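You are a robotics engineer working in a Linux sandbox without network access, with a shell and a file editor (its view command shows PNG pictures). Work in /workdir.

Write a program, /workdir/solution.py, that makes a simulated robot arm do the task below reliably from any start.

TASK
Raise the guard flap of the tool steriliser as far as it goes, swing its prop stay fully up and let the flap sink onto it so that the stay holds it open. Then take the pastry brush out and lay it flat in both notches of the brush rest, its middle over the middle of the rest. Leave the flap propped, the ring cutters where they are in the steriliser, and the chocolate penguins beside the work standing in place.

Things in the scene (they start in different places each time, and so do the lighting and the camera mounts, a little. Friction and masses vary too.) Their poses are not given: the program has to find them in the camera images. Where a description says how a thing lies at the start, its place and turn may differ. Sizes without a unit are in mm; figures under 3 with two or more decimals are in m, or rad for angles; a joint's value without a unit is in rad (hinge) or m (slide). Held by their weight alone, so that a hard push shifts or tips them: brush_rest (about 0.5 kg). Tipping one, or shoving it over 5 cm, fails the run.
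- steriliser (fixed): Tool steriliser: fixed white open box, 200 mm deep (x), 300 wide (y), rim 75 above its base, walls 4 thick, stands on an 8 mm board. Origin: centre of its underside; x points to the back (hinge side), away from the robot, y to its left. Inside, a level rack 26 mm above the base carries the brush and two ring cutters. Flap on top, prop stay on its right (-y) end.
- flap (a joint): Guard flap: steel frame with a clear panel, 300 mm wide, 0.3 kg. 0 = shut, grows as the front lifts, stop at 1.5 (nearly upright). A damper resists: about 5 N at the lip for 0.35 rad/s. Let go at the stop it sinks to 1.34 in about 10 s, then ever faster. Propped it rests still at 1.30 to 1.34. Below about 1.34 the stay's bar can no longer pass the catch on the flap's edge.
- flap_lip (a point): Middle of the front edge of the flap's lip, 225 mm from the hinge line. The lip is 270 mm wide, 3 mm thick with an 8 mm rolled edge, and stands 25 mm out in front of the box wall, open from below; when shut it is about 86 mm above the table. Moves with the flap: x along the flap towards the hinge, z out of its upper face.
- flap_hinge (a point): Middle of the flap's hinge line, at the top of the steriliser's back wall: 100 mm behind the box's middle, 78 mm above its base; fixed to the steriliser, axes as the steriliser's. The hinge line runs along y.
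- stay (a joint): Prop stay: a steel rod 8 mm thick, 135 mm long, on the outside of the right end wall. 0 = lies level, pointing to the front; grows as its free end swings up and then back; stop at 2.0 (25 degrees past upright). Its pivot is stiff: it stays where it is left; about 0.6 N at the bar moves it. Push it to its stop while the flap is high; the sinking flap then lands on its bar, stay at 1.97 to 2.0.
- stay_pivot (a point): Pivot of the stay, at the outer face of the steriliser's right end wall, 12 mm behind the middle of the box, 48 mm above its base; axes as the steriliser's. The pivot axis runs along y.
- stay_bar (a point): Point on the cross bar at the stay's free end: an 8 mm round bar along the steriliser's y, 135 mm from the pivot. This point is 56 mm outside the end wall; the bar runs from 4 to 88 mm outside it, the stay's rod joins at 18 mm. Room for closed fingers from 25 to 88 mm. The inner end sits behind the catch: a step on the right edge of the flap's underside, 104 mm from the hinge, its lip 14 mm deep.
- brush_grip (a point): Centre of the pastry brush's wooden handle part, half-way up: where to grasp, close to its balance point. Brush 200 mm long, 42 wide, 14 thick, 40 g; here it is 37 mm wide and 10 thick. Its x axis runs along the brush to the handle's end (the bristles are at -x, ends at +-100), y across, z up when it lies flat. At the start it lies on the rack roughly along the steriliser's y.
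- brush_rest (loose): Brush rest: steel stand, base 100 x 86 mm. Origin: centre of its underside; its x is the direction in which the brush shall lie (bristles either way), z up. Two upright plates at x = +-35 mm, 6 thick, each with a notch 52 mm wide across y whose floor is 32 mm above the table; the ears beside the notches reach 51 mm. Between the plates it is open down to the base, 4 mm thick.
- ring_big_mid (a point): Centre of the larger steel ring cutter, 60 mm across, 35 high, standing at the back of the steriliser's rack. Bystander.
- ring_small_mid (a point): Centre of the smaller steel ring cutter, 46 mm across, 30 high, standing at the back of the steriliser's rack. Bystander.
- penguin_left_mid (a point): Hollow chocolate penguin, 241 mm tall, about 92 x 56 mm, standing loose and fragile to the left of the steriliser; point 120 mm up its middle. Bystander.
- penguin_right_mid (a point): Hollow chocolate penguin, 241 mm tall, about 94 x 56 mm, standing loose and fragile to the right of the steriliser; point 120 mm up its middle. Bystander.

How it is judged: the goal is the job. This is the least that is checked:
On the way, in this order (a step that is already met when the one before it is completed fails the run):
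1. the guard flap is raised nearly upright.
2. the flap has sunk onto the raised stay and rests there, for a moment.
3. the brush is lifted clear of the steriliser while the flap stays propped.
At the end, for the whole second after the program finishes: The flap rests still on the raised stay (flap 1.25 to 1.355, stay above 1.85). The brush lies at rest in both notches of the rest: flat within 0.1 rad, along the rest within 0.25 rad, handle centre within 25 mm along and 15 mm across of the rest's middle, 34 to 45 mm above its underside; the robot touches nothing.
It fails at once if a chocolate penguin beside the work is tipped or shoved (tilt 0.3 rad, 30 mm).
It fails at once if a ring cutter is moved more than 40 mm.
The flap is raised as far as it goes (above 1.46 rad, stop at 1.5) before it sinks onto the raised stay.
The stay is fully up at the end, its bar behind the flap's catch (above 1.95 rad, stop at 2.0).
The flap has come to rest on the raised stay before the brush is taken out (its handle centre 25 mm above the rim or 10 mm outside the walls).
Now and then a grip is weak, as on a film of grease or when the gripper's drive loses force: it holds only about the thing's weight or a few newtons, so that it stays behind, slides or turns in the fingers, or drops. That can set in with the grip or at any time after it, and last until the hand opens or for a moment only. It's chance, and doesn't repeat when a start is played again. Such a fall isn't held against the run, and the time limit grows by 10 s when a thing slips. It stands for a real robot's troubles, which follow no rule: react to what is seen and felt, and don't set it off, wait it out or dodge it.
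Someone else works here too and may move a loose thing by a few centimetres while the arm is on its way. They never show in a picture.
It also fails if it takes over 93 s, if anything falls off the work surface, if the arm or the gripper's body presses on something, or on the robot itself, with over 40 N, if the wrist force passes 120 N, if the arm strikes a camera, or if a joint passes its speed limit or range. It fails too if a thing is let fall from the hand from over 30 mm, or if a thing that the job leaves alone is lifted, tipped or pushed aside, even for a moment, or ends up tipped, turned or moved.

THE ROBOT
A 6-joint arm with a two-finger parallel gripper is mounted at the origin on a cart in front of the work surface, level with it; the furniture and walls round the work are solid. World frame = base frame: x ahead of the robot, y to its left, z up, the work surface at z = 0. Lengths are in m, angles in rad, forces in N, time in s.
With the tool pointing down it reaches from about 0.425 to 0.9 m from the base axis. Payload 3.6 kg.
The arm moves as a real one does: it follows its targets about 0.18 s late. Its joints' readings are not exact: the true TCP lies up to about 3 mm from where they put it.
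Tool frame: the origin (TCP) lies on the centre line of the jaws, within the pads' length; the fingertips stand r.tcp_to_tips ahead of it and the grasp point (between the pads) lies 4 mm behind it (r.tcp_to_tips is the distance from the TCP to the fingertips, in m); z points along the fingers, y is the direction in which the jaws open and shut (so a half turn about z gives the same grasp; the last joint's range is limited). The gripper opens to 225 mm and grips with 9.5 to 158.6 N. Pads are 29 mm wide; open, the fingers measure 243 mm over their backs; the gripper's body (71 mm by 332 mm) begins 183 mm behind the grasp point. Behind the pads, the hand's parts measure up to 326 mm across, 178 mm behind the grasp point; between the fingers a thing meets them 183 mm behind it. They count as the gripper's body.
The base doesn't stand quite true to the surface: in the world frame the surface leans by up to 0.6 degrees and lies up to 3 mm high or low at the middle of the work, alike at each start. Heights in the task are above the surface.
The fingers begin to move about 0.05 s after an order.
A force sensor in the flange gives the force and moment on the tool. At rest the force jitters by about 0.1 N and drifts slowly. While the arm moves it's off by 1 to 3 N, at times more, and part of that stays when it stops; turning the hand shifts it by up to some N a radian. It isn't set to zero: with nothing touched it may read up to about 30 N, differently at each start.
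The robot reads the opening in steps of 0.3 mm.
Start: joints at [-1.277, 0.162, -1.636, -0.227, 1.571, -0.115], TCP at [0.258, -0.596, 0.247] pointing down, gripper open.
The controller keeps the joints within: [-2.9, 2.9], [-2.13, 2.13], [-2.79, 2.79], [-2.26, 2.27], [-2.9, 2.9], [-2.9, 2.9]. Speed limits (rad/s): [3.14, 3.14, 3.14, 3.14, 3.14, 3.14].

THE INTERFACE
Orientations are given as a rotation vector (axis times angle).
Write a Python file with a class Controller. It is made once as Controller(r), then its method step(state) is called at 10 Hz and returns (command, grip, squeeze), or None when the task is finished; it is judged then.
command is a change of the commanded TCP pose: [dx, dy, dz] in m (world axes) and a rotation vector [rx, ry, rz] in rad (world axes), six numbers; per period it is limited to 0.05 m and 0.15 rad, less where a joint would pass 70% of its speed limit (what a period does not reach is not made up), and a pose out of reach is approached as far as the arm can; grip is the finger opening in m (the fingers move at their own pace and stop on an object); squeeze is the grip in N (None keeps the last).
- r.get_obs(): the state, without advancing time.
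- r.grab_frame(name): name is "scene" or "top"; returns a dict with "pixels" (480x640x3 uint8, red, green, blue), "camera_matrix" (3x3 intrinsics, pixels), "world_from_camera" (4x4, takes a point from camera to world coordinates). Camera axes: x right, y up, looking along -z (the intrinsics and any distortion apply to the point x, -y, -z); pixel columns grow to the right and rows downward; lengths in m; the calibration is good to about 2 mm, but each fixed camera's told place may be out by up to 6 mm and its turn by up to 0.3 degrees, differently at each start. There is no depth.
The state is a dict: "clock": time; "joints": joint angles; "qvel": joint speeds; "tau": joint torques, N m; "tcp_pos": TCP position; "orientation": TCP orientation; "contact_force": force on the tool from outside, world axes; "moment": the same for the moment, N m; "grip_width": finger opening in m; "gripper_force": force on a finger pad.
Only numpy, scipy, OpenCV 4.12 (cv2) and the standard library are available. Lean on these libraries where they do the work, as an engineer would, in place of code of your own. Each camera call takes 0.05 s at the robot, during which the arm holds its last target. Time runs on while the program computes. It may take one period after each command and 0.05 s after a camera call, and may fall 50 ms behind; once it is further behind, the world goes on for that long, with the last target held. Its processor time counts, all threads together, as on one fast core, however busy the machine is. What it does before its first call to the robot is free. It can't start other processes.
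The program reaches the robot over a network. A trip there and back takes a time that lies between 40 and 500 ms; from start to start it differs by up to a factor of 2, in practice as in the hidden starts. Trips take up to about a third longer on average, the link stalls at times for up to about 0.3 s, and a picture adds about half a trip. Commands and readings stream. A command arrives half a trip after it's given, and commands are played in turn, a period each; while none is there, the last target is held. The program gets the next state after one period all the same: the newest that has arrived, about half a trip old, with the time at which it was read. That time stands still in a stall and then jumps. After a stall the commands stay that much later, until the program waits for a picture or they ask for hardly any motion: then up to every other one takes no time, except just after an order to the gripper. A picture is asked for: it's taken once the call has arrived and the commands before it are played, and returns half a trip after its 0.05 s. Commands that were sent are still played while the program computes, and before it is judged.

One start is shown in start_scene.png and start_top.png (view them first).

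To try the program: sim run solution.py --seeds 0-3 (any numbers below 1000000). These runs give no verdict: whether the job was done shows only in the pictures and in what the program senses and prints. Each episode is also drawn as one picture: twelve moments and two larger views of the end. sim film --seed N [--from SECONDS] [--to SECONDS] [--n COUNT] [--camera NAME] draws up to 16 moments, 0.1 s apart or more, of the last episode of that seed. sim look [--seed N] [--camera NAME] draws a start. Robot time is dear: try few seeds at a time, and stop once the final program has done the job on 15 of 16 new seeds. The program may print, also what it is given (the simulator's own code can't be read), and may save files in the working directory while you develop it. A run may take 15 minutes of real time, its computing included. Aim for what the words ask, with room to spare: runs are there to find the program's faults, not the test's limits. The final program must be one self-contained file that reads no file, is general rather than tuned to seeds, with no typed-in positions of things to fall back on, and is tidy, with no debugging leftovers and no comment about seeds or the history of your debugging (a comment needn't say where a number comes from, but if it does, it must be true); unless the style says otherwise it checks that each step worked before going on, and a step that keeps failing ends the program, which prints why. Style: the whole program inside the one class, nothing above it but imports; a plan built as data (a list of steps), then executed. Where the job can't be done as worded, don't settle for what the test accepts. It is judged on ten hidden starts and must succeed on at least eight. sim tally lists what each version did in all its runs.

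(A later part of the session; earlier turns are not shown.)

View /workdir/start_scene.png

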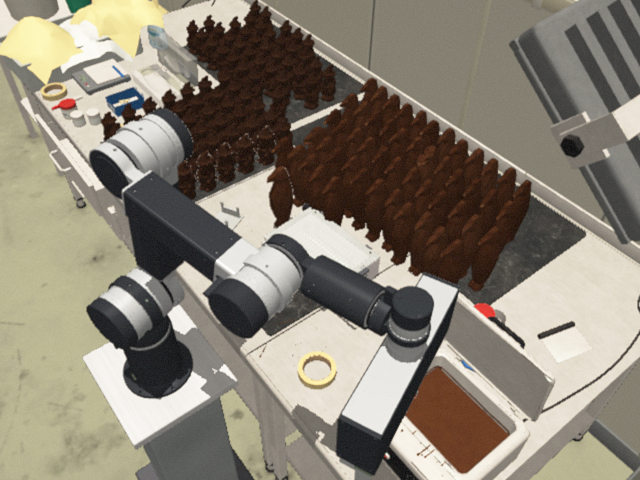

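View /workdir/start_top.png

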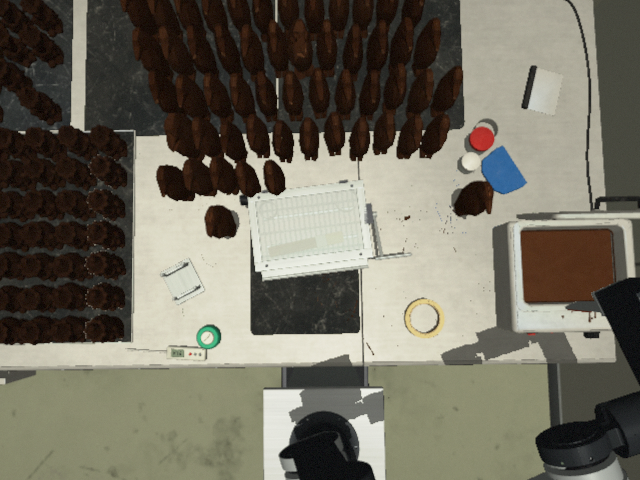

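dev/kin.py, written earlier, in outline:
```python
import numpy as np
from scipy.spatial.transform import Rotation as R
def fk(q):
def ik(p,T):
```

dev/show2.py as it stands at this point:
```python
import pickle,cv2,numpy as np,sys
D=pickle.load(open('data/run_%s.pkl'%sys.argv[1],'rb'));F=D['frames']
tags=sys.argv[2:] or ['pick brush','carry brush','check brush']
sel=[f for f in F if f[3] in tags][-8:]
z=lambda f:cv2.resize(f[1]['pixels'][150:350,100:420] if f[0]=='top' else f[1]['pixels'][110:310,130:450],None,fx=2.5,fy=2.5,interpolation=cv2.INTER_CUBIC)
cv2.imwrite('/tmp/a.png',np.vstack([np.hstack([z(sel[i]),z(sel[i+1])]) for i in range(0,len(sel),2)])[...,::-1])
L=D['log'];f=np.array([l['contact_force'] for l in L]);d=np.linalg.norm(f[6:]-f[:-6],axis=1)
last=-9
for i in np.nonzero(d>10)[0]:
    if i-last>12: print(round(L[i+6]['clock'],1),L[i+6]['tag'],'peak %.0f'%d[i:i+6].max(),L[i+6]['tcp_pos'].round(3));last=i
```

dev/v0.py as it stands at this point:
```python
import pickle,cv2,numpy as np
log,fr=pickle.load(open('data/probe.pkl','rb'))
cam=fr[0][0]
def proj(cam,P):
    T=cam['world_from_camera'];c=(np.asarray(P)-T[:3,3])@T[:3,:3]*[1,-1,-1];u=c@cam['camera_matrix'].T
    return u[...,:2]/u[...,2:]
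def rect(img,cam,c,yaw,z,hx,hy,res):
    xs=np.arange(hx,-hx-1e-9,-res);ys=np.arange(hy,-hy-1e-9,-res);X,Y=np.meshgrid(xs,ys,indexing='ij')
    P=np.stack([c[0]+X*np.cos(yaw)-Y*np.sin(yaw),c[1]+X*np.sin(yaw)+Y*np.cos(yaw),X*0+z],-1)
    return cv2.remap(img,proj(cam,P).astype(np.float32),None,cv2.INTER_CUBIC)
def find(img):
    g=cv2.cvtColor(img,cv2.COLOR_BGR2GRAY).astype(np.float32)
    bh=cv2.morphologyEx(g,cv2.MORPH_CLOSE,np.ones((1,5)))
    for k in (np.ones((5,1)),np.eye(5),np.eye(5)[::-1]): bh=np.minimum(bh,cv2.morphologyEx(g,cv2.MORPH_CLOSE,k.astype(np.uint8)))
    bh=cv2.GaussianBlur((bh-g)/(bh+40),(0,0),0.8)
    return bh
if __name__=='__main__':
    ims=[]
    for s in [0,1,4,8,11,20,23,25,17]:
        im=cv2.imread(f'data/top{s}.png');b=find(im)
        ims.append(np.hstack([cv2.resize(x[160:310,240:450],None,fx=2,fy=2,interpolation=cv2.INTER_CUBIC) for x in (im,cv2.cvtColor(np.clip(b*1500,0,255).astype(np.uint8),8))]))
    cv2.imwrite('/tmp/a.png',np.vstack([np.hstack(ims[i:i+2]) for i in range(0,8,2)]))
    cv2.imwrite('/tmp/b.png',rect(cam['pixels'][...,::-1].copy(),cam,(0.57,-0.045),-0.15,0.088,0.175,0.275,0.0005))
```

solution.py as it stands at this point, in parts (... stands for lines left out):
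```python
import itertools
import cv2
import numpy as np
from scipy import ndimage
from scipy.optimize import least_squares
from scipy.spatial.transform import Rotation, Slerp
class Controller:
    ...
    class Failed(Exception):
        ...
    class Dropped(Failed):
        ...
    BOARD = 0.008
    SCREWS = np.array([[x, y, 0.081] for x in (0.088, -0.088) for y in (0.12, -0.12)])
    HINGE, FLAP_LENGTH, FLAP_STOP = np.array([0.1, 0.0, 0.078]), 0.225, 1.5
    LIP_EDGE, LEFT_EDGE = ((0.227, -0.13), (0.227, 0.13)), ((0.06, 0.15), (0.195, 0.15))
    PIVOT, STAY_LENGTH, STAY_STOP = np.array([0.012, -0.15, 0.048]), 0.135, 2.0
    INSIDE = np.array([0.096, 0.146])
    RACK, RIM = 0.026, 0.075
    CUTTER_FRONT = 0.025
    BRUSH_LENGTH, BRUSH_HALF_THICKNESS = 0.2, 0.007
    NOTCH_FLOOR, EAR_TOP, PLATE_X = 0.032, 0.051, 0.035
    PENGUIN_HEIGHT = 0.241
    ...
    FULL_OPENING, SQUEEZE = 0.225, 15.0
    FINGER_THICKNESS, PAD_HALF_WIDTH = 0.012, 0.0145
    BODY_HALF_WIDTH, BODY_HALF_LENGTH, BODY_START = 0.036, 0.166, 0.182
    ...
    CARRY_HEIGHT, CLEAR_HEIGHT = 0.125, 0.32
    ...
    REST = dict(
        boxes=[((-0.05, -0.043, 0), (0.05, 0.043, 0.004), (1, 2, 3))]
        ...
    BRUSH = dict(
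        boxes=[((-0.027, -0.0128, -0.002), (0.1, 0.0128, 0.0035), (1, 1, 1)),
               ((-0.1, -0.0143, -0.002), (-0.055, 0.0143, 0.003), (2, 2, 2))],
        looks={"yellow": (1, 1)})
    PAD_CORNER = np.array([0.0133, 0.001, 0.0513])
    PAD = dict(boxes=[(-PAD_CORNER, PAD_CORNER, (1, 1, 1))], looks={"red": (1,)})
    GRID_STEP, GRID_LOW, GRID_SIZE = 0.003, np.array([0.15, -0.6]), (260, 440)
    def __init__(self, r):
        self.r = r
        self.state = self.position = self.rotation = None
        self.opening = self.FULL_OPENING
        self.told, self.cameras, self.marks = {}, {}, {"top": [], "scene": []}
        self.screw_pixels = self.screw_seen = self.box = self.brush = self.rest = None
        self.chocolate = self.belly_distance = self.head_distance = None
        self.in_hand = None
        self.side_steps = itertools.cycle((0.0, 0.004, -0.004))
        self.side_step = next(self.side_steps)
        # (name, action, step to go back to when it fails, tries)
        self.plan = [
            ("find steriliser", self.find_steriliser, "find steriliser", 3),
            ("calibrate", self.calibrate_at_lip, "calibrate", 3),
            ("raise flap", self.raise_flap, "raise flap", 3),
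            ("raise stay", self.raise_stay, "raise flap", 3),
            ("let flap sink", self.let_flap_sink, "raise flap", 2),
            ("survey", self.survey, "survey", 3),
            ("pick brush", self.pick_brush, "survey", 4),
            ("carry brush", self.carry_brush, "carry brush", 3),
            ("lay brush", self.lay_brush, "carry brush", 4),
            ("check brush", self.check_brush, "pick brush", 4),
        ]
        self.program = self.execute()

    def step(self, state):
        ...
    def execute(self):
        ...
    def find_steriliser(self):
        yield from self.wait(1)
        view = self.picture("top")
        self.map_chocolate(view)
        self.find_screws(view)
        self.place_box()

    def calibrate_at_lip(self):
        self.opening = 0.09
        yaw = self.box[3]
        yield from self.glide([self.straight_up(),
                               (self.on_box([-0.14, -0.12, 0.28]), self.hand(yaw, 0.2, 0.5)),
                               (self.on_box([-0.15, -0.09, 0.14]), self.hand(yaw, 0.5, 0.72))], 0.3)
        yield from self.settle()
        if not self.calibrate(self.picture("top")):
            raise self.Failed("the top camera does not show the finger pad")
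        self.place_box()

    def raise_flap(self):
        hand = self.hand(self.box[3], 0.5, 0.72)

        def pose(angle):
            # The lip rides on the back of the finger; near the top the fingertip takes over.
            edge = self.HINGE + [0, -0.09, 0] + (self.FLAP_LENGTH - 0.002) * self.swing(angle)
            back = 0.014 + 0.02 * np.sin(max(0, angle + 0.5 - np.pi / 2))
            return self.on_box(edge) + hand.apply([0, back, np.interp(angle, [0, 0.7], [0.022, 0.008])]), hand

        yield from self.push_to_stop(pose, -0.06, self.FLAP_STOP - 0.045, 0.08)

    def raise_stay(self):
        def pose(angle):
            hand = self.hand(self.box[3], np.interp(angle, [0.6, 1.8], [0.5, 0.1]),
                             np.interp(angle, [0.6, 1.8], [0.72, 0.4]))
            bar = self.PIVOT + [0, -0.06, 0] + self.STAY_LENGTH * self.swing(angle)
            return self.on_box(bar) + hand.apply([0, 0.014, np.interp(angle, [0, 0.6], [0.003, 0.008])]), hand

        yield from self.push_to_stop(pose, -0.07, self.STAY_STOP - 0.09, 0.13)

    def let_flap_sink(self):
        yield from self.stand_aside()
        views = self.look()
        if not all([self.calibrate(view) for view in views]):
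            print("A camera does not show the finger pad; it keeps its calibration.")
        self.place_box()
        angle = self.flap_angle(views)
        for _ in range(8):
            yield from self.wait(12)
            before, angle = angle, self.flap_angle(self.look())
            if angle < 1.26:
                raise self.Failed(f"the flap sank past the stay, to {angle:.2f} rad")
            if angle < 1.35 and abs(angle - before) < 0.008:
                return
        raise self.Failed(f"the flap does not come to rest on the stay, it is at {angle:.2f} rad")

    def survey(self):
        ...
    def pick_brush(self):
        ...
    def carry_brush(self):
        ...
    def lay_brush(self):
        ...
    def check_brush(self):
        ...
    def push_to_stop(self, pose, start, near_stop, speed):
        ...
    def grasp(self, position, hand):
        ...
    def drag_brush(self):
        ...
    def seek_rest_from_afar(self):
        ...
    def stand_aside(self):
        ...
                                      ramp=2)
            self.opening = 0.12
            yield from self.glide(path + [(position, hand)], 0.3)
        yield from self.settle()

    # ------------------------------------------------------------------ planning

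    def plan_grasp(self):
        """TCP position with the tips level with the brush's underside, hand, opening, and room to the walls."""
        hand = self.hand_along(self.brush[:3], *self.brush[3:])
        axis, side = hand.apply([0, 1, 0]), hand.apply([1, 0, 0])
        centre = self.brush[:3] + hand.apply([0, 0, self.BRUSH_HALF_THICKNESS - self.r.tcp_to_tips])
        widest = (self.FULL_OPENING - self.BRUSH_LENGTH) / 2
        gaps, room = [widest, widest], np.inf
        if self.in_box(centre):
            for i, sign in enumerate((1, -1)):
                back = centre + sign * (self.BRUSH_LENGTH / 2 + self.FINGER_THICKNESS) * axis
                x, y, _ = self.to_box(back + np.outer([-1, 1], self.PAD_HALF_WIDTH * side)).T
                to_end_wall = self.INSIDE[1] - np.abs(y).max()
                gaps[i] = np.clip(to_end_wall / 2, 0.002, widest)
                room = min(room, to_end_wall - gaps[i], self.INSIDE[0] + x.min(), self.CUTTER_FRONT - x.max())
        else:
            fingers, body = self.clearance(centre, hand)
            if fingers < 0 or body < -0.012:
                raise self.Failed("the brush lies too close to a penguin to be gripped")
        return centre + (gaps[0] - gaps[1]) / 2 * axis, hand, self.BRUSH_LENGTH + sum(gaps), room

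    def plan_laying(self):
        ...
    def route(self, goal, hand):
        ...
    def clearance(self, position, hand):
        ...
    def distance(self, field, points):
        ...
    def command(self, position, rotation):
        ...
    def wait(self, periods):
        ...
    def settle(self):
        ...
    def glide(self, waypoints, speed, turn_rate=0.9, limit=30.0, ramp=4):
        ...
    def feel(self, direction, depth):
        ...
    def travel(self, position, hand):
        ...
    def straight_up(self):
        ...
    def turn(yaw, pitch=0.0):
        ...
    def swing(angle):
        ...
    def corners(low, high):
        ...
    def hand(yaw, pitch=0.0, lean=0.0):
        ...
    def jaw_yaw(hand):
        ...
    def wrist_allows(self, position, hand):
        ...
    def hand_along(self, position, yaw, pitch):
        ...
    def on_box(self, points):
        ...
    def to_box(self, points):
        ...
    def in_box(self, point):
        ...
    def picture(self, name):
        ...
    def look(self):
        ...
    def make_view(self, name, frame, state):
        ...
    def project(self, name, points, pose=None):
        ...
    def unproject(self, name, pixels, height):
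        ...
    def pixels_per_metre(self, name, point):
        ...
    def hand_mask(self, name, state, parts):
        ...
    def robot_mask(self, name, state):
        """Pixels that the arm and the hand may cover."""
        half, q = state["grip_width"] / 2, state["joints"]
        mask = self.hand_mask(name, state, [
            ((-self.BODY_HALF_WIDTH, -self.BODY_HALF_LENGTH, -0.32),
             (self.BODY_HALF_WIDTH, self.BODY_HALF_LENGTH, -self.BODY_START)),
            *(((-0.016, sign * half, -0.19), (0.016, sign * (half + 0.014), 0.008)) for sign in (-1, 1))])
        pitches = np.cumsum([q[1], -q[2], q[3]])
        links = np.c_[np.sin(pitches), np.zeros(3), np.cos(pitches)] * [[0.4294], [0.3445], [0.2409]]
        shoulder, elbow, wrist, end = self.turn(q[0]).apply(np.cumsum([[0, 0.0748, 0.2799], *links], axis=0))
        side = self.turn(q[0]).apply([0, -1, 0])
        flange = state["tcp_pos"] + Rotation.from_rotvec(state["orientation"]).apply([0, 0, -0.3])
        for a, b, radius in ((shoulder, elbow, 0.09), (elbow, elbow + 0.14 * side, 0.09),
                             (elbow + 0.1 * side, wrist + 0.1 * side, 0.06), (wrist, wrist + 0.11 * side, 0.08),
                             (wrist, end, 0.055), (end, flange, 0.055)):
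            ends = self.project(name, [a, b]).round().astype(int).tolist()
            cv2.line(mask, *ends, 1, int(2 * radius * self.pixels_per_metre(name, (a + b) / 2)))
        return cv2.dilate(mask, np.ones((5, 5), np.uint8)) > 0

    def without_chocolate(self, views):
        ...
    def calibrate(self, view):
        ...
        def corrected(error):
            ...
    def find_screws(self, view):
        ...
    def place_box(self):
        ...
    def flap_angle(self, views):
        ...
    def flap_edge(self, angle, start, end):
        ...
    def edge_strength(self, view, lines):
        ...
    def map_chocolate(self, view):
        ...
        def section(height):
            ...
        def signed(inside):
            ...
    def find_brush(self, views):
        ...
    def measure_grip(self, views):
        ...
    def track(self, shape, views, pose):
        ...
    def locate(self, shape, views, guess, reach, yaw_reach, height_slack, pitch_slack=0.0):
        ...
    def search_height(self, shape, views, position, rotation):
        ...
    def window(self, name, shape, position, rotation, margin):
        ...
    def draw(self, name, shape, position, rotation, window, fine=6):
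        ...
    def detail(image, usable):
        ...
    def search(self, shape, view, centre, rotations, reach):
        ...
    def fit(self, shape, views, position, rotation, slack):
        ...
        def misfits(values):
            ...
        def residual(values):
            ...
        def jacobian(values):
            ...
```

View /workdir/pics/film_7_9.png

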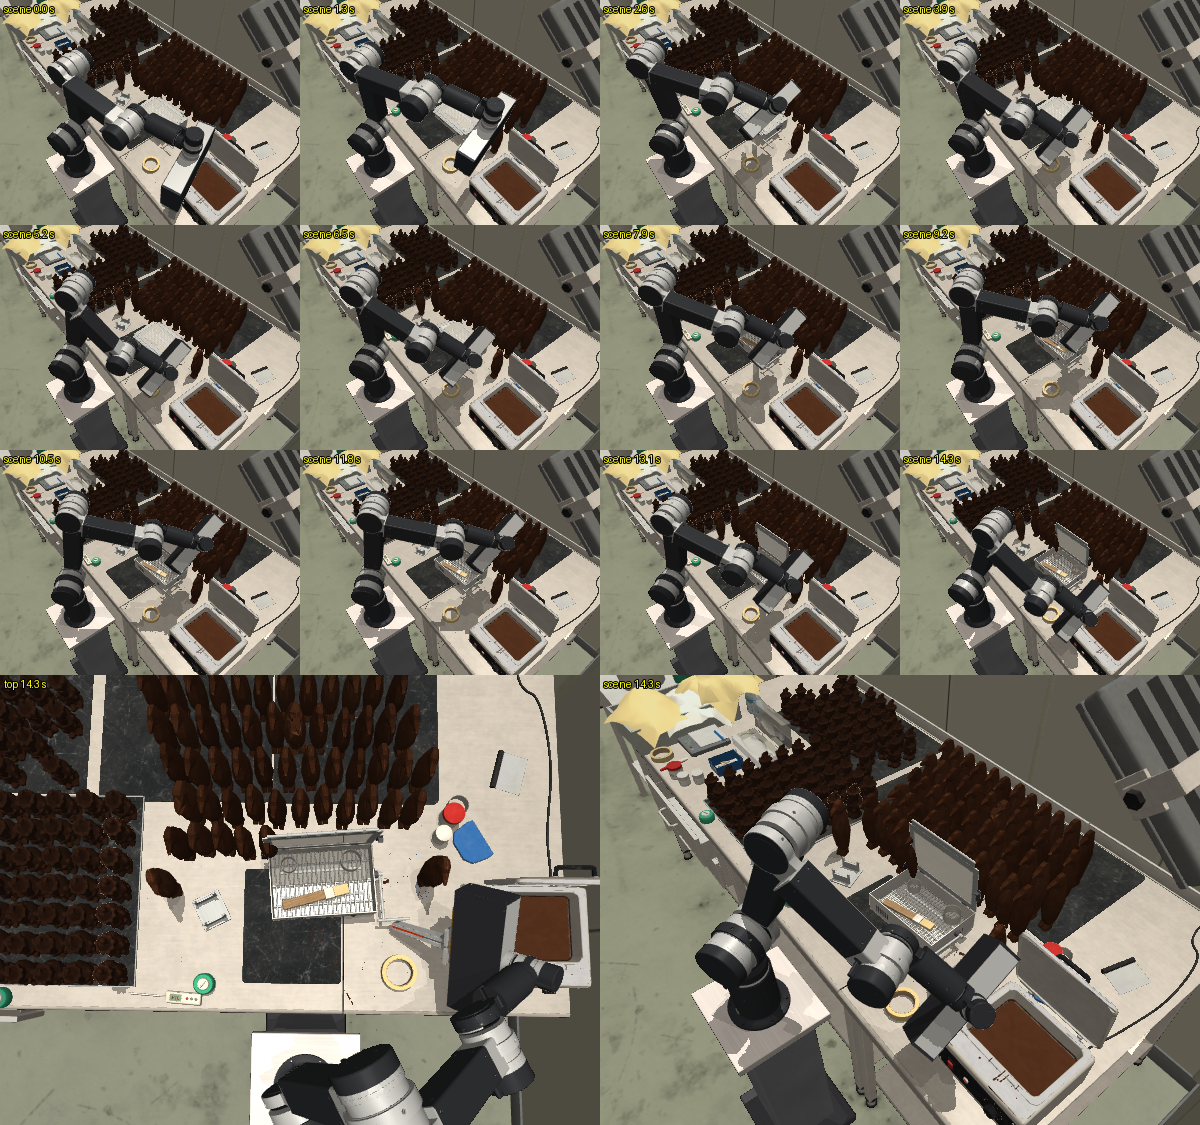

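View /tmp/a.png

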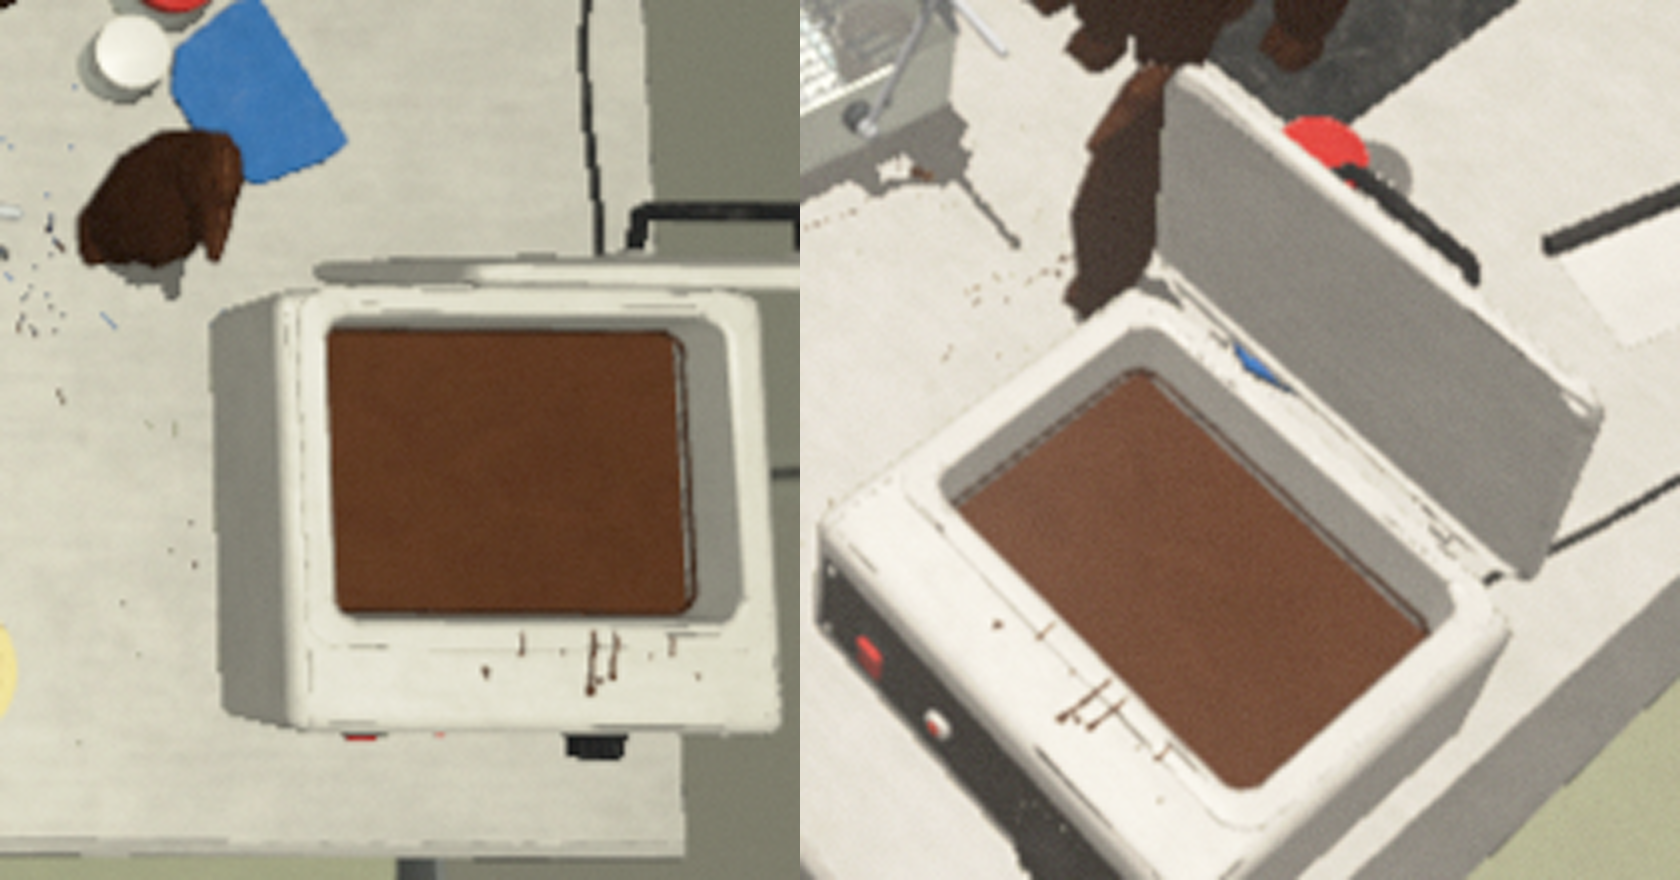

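```bash
cd /workdir; cat > dev/t5.py <<'E'
import sys;sys.path.insert(0,'.');sys.path.insert(0,'dev')
from solution import *
import pickle,time,types
from kin import ik,fk
np.set_printoptions(precision=3,suppress=True,linewidth=170)
D=pickle.load(open('data/run_410979.pkl','rb'));F=D['frames'][-2:]
c=Controller(types.SimpleNamespace(tcp_to_tips=.008))
for f in F: c.make_view(*f[:3])
c.cameras=D['cameras']
if __name__=='__main__':
  for a,b in (((511,341),(365.5,390)),((510,233),(442,333)),((519,228),(454,277)),((496,339),(364,415))):
    print(least_squares(lambda p:np.r_[c.project('top',p)-a,c.project('scene',p)-b],[.4,-.5,.1]).x)
  for s in range(30):
    im=cv2.imread(f'data/top{s}.png');v=c.make_view('top',dict(F[0][1],pixels=im[...,::-1]),D['frames'][0][2]);c.find_screws(v);c.place_box()
    lab,n=ndimage.label(v['chocolate']);P=[c.unproject('top',[ndimage.center_of_mass(lab==k)[::-1]],.115)[0] for k in range(1,n+1) if 300<(lab==k).sum()<1600]
    print([p[:2] for p in P if p[1]<-.2 and p[0]<.72],end=' ')
E
python3 dev/t5.py
```

```text
[ 0.304 -0.459  0.123]
[ 0.564 -0.461  0.126]
[ 0.572 -0.428  0.298]
[ 0.3   -0.463  0.008]
[array([ 0.626, -0.395])] [array([ 0.63 , -0.365])] [array([ 0.663, -0.341])] [array([ 0.665, -0.395])] [array([ 0.622, -0.389])] [array([ 0.624, -0.382]), array([ 0.535, -0.761]), array([ 0.432, -0.42 ]), array([ 0.029, -0.731])] [array([ 0.603, -0.35 ])] [array([ 0.635, -0.331])] [array([ 0.626, -0.35 ]), array([ 0.538, -0.761]), array([ 0.447, -0.419]), array([ 0.031, -0.737])] [array([ 0.619, -0.348])] [array([ 0.651, -0.325])] [array([ 0.603, -0.395])] [array([ 0.617, -0.343])] [array([ 0.627, -0.356])] [array([ 0.626, -0.39 ])] [array([ 0.647, -0.396]), array([ 0.484, -0.44 ]), array([ 0.359, -0.442])] [array([ 0.652, -0.361])] [array([ 0.666, -0.374])] [array([ 0.674, -0.351])] [array([ 0.655, -0.382])] [array([ 0.657, -0.343])] [array([ 0.608, -0.347])] [array([ 0.642, -0.334])] [array([ 0.627, -0.332])] [array([ 0.629, -0.409]),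 array([ 0.451, -0.44 ]), array([ 0.009, -0.739])] [array([ 0.654, -0.328])] [array([ 0.633, -0.388])] [array([ 0.624, -0.368])] [array([ 0.672, -0.356])] [array([ 0.635, -0.377])]
```

```bash
cd /workdir; cat > dev/t6.py <<'E'
import sys;sys.path.insert(0,'.');sys.path.insert(0,'dev')
from t5 import *
def surf(lo,hi,n):
    g=np.stack(np.meshgrid(*[np.linspace(a,b,k) for a,b,k in zip(lo,hi,n)],indexing='ij'),-1).reshape(-1,3);return g
BODY=np.vstack([surf((-.036,-.166,-.32),(.036,.166,-.182),(3,17,6)),surf((-.04,-.04,-.43),(.04,.04,-.32),(3,3,4))])
FING=surf((-.0145,-.01,-.18),(.0145,.01,.008),(2,2,12))
def dbox(P,lo,hi): return np.linalg.norm(np.maximum(np.maximum(np.array(lo)-P,P-hi),0),axis=1).min()
def clear(p,h):
    B=p+h.apply(BODY);A=np.vstack([B,p+h.apply(FING)])
    melt=min(dbox(A,(.295,-.8,0),(.575,-.455,.128)),dbox(A,(.56,-.8,0),(.6,-.425,.305)))
    d=np.linalg.norm(np.maximum(np.maximum([.6,-.41]-A[:,:2],A[:,:2]-[.68,-.325]),0),axis=1)
    pen=np.minimum(np.hypot(np.maximum(d-.046,0),np.maximum(A[:,2]-.18,0)),np.hypot(np.maximum(d-.035,0),np.maximum(A[:,2]-.241,0))).min()
    tape=np.hypot(np.maximum(np.linalg.norm(A[:,:2]-[.335,-.265],axis=1)-.055,0),np.maximum(A[:,2]-.02,0)).min()
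    q=ik(p,h.as_matrix())
    return np.array([melt,pen,tape,B[:,2].min(),2.79+q[2],2.26-abs(q[3])])
def stay(a,pitch,lean,endlean,roll=0):
    h=c.hand(c.box[3],np.interp(a,[.6,1.8],[pitch,.1]),np.interp(a,[.6,1.8],[lean,endlean]))
    bar=c.PIVOT+[0,-.06,0]+.135*c.swing(a)
    return c.on_box(bar)+h.apply([0,.014,np.interp(a,[0,.6],[.003,.008])]),h
def flap(a,pitch,lean):
    h=c.hand(c.box[3],pitch,lean);e=c.HINGE+[0,-.09,0]+.223*c.swing(a)
    return c.on_box(e)+h.apply([0,.014+.02*np.sin(max(0,a+pitch-np.pi/2)),np.interp(a,[0,.7],[.022,.008])]),h
boxes=list(itertools.product((.535,.575,.615),(-.065,0,.06),(-.15,0,.15)))
def ev(kind,pitch,lean=None,elbow=2.55):
    out=[];ls=[]
    for x,y,w in boxes:
        c.box=np.array([x,y,.008,w]);f=(lambda a,l:stay(a,pitch,l,.3)) if kind=='stay' else (lambda a,l:flap(a,pitch,l))
        off=c.turn(w).apply([-.022,0,.022])
        l=lean or next((l for l in np.arange(.3,.95,.05) if -ik(f(-.07,l)[0]+off,f(-.07,l)[1].as_matrix())[2]<elbow),.95)
        poses=[f(a,l) for a in np.linspace(-.07,2 if kind=='stay' else 1.5,12)];poses.append((poses[0][0]+off,poses[0][1]))
        out.append(np.min([clear(*p) for p in poses],0));ls.append(l)
    out=np.array(out);print(kind,pitch,lean,elbow,out.min(0),'lean',min(ls),round(max(ls),2),[boxes[i] for i in out.argmin(0)[:2]])
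if __name__=='__main__':
  print('melter penguin tape table q3 q4')
  ev('stay',.5,.72);ev('flap',.5,.72)
  for p in (.5,.42,.35):
    ev('stay',p);ev('flap',p)
E
python3 dev/t6.py
```

```text
melter penguin tape table q3 q4
stay 0.5 0.72 2.55 [0.    0.    0.    0.058 0.237 1.56 ] lean 0.72 0.72 [(0.535, -0.065, 0.15), (0.535, -0.065, -0.15)]
flap 0.5 0.72 2.55 [ 0.035  0.     0.049  0.069 -0.062  0.929] lean 0.72 0.72 [(0.615, -0.065, 0.15), (0.615, -0.065, 0.15)]
stay 0.5 None 2.55 [0.032 0.    0.    0.06  0.213 1.066] lean 0.3 0.7 [(0.615, -0.065, 0.15), (0.535, -0.065, -0.15)]
flap 0.5 None 2.55 [0.104 0.037 0.058 0.04  0.208 1.161] lean 0.35 0.95 [(0.615, -0.065, -0.15), (0.615, -0.065, 0)]
stay 0.42 None 2.55 [0.029 0.    0.002 0.077 0.213 1.101] lean 0.3 0.7 [(0.615, -0.065, 0.15), (0.535, -0.065, -0.15)]
flap 0.42 None 2.55 [0.099 0.032 0.06  0.055 0.212 1.145] lean 0.3 0.95 [(0.615, -0.065, -0.15), (0.615, -0.065, -0.15)]
stay 0.35 None 2.55 [0.027 0.    0.004 0.098 0.225 1.144] lean 0.3 0.65 [(0.615, -0.065, 0.15), (0.535, -0.065, -0.15)]
flap 0.35 None 2.55 [0.099 0.026 0.059 0.076 0.218 1.213] lean 0.3 0.9 [(0.615, -0.065, -0.15), (0.615, -0.065, -0.15)]
```

```bash
cd /workdir; python3 - <<'E'
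s=open('solution.py').read()
def rep(a,b):
    global s
    assert s.count(a)==1,(s.count(a),a)
    s=s.replace(a,b)
a=s.index('    def calibrate_at_lip');b=s.index('    def let_flap_sink')
s=s[:a]+'''    def calibrate_at_lip(self):
        self.opening = 0.09
        yaw, position = self.box[3], self.on_box([-0.15, -0.1, 0.14])
        hand = self.hand(yaw, self.SCOOP_PITCH, max(0.7, self.least_lean(position)))
        yield from self.glide([self.straight_up(), (self.on_box([-0.14, -0.14, 0.28]), self.hand(yaw, 0.2, 0.5)),
                               (position, hand)], 0.3)
        yield from self.settle()
        if not self.calibrate(self.picture("top")):
            raise self.Failed("the top camera does not show the finger pad")
        self.place_box()

    def raise_flap(self):
        def edge(angle):
            return self.on_box(self.HINGE + [0, -0.1, 0] + (self.FLAP_LENGTH - 0.002) * self.swing(angle))

        def pose(angle):
            # The lip rides on the back of the finger; near the top the fingertip takes over.
            hand = self.hand(self.box[3], self.SCOOP_PITCH, np.interp(angle, [0.3, 1.2], [lean, 0.3]))
            back = 0.014 + 0.02 * np.sin(max(0, angle + self.SCOOP_PITCH - np.pi / 2))
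            depth = np.interp(angle, [0, 0.7], [0.018, 0.01]) / hand.apply([0, 0, -1])[2]
            return edge(angle) + hand.apply([0, back, depth - 0.004]), hand

        lean = self.least_lean(edge(0))
        yield from self.push_to_stop(pose, -0.07, self.FLAP_STOP - 0.045, 0.08)

    def raise_stay(self):
        def bar(angle):
            return self.on_box(self.PIVOT + [0, -0.056, 0] + self.STAY_LENGTH * self.swing(angle))

        def pose(angle):
            hand = self.hand(self.box[3], np.interp(angle, [0.6, 1.8], [self.SCOOP_PITCH, 0.1]),
                             np.interp(angle, [0.2, 1.3], [lean, 0.05]))
            return bar(angle) + hand.apply([0, 0.014, np.interp(angle, [0, 0.6], [0.004, 0.009])]), hand

        lean = self.least_lean(bar(0))
        yield from self.push_to_stop(pose, -0.08, self.STAY_STOP - 0.09, 0.13)

'''+s[b:]
rep('''    def plan_grasp(self):''','''    def least_lean(self, point):
        """How far the pitched hand must lean to the right to reach a point without folding the elbow too far.

        Leaning more than that would bring the gripper's body close to what stands on the right."""
        for lean in np.arange(0.3, 1.0, 0.05):
            tool = self.hand(self.box[3], self.SCOOP_PITCH, lean).apply([0, 0, 1])
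            wrist = point + [-0.035, 0, -0.01] - self.WRIST_TO_TCP * tool
            arm = self.turn(np.arcsin(self.SHOULDER[1] / np.hypot(*wrist[:2])) - np.arctan2(wrist[1], wrist[0]))
            tool, (upper, lower, last) = arm.apply(tool), self.LINKS
            link = np.array([-tool[2], 0, tool[0]]) / np.hypot(tool[0], tool[2])
            span = np.linalg.norm(arm.apply(wrist) - last * link - self.SHOULDER)
            if (span ** 2 - upper ** 2 - lower ** 2) / (2 * upper * lower) > np.cos(self.MAX_ELBOW):
                break
        return lean

    def plan_grasp(self):''')
rep('''    # Hand.
''','''    # Arm.
    SHOULDER, LINKS, WRIST_TO_TCP = np.array([0, 0.0748, 0.2799]), np.array([0.4294, 0.3445, 0.2409]), 0.3798
    MAX_ELBOW = 2.58

    # Hand. SCOOP_PITCH points the fingers forward so that their tips get under the lip and the bar.
    SCOOP_PITCH = 0.47
''')
rep("* [[0.4294], [0.3445], [0.2409]]","* self.LINKS[:, None]")
rep("[[0, 0.0748, 0.2799], *links]","[self.SHOULDER, *links]")
open('solution.py','w').write(s)
E
cat > dev/t7.py <<'E'
import sys;sys.path.insert(0,'.');sys.path.insert(0,'dev')
from t6 import *
pairs=[]
for s in range(30):
    im=cv2.imread(f'data/top{s}.png');v=c.make_view('top',dict(F[0][1],pixels=im[...,::-1]),D['frames'][0][2]);c.find_screws(v);c.place_box()
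    lab,n=ndimage.label(v['chocolate']);P=[c.unproject('top',[ndimage.center_of_mass(lab==k)[::-1]],.115)[0] for k in range(1,n+1) if 300<(lab==k).sum()<1600]
    pairs.append((c.box.copy(),[p[:2] for p in P if -.45<p[1]<-.2 and .58<p[0]<.72][0]))
pairs+=[(np.array([x,y,.008,w]),np.array([2,2])) for x,y,w in itertools.product((.53,.62),(-.07,.06),(-.16,.16))]
st0=D['log'][0]
def none(*a):
    return np.zeros(3);yield
c.feel=none;c.settle=none;c.picture=lambda n:None;c.calibrate=lambda v:True;c.place_box=lambda:0
print('melter tape table q3 q4 | penguin flap dq/step q6')
for box,pen in pairs:
    c.box=box;c.position=st0['tcp_pos'];c.rotation=Rotation.from_rotvec(st0['orientation']);c.state=dict(st0,grip_width=0);rows=[];Q=[]
    for k,act in enumerate((c.calibrate_at_lip,c.raise_flap,c.raise_stay,c.stand_aside)):
        for _ in act():
            p,h=c.position,c.rotation;A=p+h.apply(np.vstack([BODY,FING]));d=np.linalg.norm(A[:,:2]-pen,axis=1)
            pe=np.minimum(np.hypot(np.maximum(d-.046,0),np.maximum(A[:,2]-.18,0)),np.hypot(np.maximum(d-.035,0),np.maximum(A[:,2]-.241,0))).min()
            fl=dbox(c.to_box(A),(.04,-.16,.078),(.1,.15,.31)) if k==3 else dbox(c.to_box(A[:len(BODY)]),(.06,-.16,.078),(.1,.15,.31)) if k==2 else 1
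            rows.append(np.r_[clear(p,h)[[0,2,3,4,5]],pe,fl]);Q.append(ik(p,h.as_matrix()))
    print(box[[0,1,3]],np.min(rows,0),np.abs(np.diff(Q,axis=0)).max().round(2),np.abs(Q)[:,5].max().round(2))
E
python3 dev/t7.py
```

```text
melter tape table q3 q4 | penguin flap dq/step q6
[ 0.576 -0.044 -0.138] [0.103 0.02  0.083 0.19  1.367 0.083 0.033] 0.15 1.79
[0.595 0.05  0.149] [0.119 0.082 0.101 0.218 1.181 0.084 0.033] 0.15 1.79
[ 0.575 -0.026 -0.079] [0.107 0.03  0.09  0.171 1.335 0.059 0.033] 0.15 1.79
[ 0.566 -0.038  0.042] [0.098 0.034 0.106 0.18  1.165 0.098 0.033] 0.15 1.79
[ 0.552 -0.016 -0.076] [0.119 0.019 0.083 0.193 1.388 0.107 0.033] 0.15 1.79
[ 0.576 -0.01  -0.028] [0.103 0.041 0.09  0.203 1.366 0.089 0.033] 0.15 1.79
[ 0.588 -0.016 -0.05 ] [0.096 0.045 0.09  0.2   1.322 0.05  0.033] 0.15 1.79
[ 0.567 -0.015 -0.059] [0.115 0.03  0.09  0.167 1.36  0.05  0.033] 0.15 1.79
[0.562 0.049 0.113] [0.119 0.07  0.095 0.184 1.318 0.085 0.033] 0.16 1.79
[ 0.599 -0.042  0.072] [0.072 0.069 0.106 0.211 1.162 0.029 0.033] 0.15 1.79
[ 0.605 -0.012 -0.068] [0.094 0.057 0.09  0.184 1.246 0.043 0.033] 0.15 1.79
[ 0.539 -0.012 -0.134] [0.119 0.014 0.077 0.155 1.432 0.117 0.034] 0.15 1.79
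[ 0.589 -0.028  0.051] [0.092 0.056 0.106 0.196 1.114 0.043 0.033] 0.15 1.79
[0.572 0.029 0.052] [0.119 0.062 0.09  0.215 1.265 0.085 0.033] 0.15 1.79
[ 0.581 -0.02   0.132] [0.087 0.066 0.106 0.212 1.22  0.064 0.033] 0.15 1.79
[ 0.559 -0.038 -0.078] [0.108 0.015 0.09  0.191 1.402 0.098 0.033] 0.15 1.79
[ 0.589 -0.019 -0.035] [0.1   0.046 0.095 0.171 1.223 0.075 0.033] 0.15 1.79
[ 0.61  -0.042 -0.012] [0.083 0.063 0.101 0.228 1.017 0.065 0.033] 0.14 1.79
[0.572 0.021 0.05 ] [0.118 0.057 0.095 0.176 1.283 0.113 0.033] 0.15 1.79
[0.558 0.03  0.077] [0.119 0.055 0.095 0.176 1.327 0.128 0.033] 0.15 1.79
[0.568 0.005 0.033] [0.112 0.047 0.095 0.186 1.306 0.086 0.033] 0.15 1.79
[ 0.57   0.006 -0.05 ] [0.117 0.043 0.083 0.185 1.381 0.074 0.033] 0.15 1.79
[ 0.552 -0.039  0.036] [0.106 0.024 0.106 0.162 1.188 0.035 0.033] 0.15 1.79
[ 0.573 -0.03   0.075] [0.093 0.046 0.106 0.211 1.179 0.039 0.033] 0.15 1.79
[ 0.581 -0.027  0.006] [0.097 0.042 0.101 0.182 1.19  0.097 0.033] 0.15 1.79
[ 0.567 -0.043 -0.049] [0.099 0.022 0.095 0.189 1.31  0.031 0.033] 0.15 1.79
[ 0.572 -0.026  0.071] [0.098 0.045 0.106 0.195 1.166 0.086 0.033] 0.15 1.79
[ 0.599 -0.009 -0.065] [0.1   0.054 0.09  0.173 1.258 0.074 0.033] 0.15 1.79
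[ 0.56  -0.002  0.021] [0.116 0.036 0.095 0.179 1.328 0.099 0.033] 0.15 1.79
[ 0.538 -0.009 -0.06 ] [0.119 0.016 0.083 0.189 1.441 0.11  0.033] 0.15 1.79
[ 0.53 -0.07 -0.16] [0.106 0.    0.09  0.15  1.439 1.901 0.033] 0.15 1.79
[ 0.53 -0.07  0.16] [0.05  0.029 0.106 0.176 1.325 1.901 0.033] 0.15 1.79
[ 0.53  0.06 -0.16] [0.119 0.063 0.049 0.133 1.438 1.901 0.033] 0.16 1.79
[0.53 0.06 0.16] [0.119 0.061 0.095 0.186 1.416 1.901 0.033] 0.16 1.79
[ 0.62 -0.07 -0.16] [0.073 0.045 0.09  0.207 1.079 1.901 0.033] 0.14 1.79
[ 0.62 -0.07  0.16] [0.027 0.1   0.106 0.299 1.146 1.901 0.033] 0.14 1.79
[ 0.62  0.06 -0.16] [0.116 0.063 0.056 0.15  1.241 1.901 0.033] 0.15 1.79
[0.62 0.06 0.16] [0.119 0.082 0.101 0.253 1.012 1.901 0.033] 0.15 1.79
```

```bash
cd /workdir; python3 dev/show2.py 386214; python3 dev/show2.py 417362 "carry brush" "check brush"; cat > dev/t8.py <<'E'
import sys;sys.path.insert(0,'.')
from solution import *
import pickle,time,types
np.set_printoptions(precision=3,suppress=True,linewidth=200)
def load(key):
    D=pickle.load(open(f'data/run_{key}.pkl','rb'));c=Controller(types.SimpleNamespace(tcp_to_tips=.008))
    for f in D['frames'][:4]: c.make_view(*f[:3])
    c.cameras=D['cameras'];c.box=D['box'];return D,c
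if __name__=='__main__':
  im=np.full((900,1200,3),255,np.uint8)
  for r,key in enumerate((386214,417362,410979)):
    D,c=load(key);F=[f for f in D['frames'] if f[3]=='let flap sink'];ang=np.arange(1.25,1.45,.002)
    for i in range(0,len(F),2):
        V=[c.make_view(*f[:3]) for f in F[i:i+2]]
        for k,(v,e) in enumerate(((V[0],c.LIP_EDGE),(V[1],c.LIP_EDGE),(V[1],c.LEFT_EDGE))):
            L=np.array([c.flap_edge(a,*e) for a in ang]);m=c.edge_strength(v,c.on_box(L.reshape(-1,3)).reshape(L.shape))
            cv2.polylines(im,[np.c_[k*400+(ang-1.25)*2000,r*300+290-m*500].astype(np.int32)],False,[(0,0,255),(0,160,0),(255,0,0),(0,0,0),(255,0,255)][i//2])
  for k in range(3):
    for a in (1.3,1.35): cv2.line(im,(int(k*400+(a-1.25)*2000),0),(int(k*400+(a-1.25)*2000),900),(200,200,200))
  cv2.imwrite('/tmp/b.png',im)
  D,c=load(417362)
  for l in D['log']:
    if 52.8<l['clock']<54.6: print(round(l['clock'],1),l['tcp_pos'].round(4)*1000,l['contact_force'],l['moment'],l['grip_width'])
E
python3 dev/t8.py
```

View /tmp/a.png

View /tmp/b.png

```text
8.2 raise flap peak 10 [ 0.517 -0.06   0.246]
11.9 raise flap peak 19 [ 0.637 -0.05   0.293]
19.2 raise stay peak 12 [ 0.633 -0.174  0.17 ]
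40.6 pick brush peak 32 [0.521 0.016 0.041]
42.0 pick brush peak 16 [0.517 0.017 0.041]
54.0 lay brush peak 11 [0.552 0.295 0.044]
11.6 raise flap peak 20 [ 0.629 -0.107  0.293]
14.8 raise stay peak 21 [ 0.431 -0.229  0.076]
19.2 let flap sink peak 12 [ 0.586 -0.231  0.174]
38.2 pick brush peak 52 [ 0.516 -0.043  0.041]
39.7 pick brush peak 14 [ 0.513 -0.041  0.041]
53.5 lay brush peak 13 [0.426 0.425 0.052]
52.9 [425.6 424.6  55.5] [12.938 -3.239  3.186] [-0.466  0.471  0.12 ] 0.19944
53.0 [425.5 424.6  54.8] [13.315 -3.809  3.692] [-0.472  0.463  0.119] 0.19944
53.0 [425.6 424.6  54.1] [13.647 -3.563  3.299] [-0.45   0.477  0.107] 0.19944
53.1 [425.6 424.6  53.4] [13.331 -3.56   3.224] [-0.472  0.489  0.12 ] 0.19944
53.2 [425.6 424.6  52.7] [12.772 -4.144  5.374] [-0.608  0.55   0.13 ] 0.19944
53.4 [425.9 424.9  52.6] [11.27  -4.456 11.338] [-0.723  1.084  0.138] 0.19944
53.5 [426.4 425.3  52.5] [10.717 -5.318 15.813] [-0.811  1.223  0.143] 0.19944
53.5 [426.5 425.3  52.5] [10.986 -5.151 15.158] [-0.749  1.168  0.148] 0.19944
53.6 [426.4 425.3  52.4] [14.484 -2.395  5.267] [-0.266  0.177  0.122] 0.20775000000000002
53.8 [425.8 424.8  51.7] [13.443 -3.099  3.256] [-0.456  0.438  0.125] 0.22021500000000002
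53.9 [425.1 424.3  50.9] [13.719 -3.425  3.114] [-0.458  0.435  0.138] 0.22437
54.0 [424.8 424.   50.6] [13.651 -3.545  2.7  ] [-0.439  0.441  0.12 ] 0.224647
54.0 [424.9 424.   51.3] [13.453 -3.66   3.134] [-0.462  0.445  0.129] 0.224924
54.1 [424.9 424.1  51.9] [13.373 -3.509  3.128] [-0.444  0.438  0.114] 0.224924
54.2 [424.8 424.   52.6] [13.541 -3.574  3.323] [-0.433  0.41   0.129] 0.224924
54.4 [424.2 423.5  54. ] [13.557 -3.394  2.906] [-0.441  0.423  0.123] 0.224924
54.5 [423.  422.5  56.4] [13.85  -3.294  2.843] [-0.424  0.411  0.107] 0.224924
54.5 [421.9 421.7  60.7] [13.641 -5.032  1.946] [-0.47   0.452  0.129] 0.224924
```

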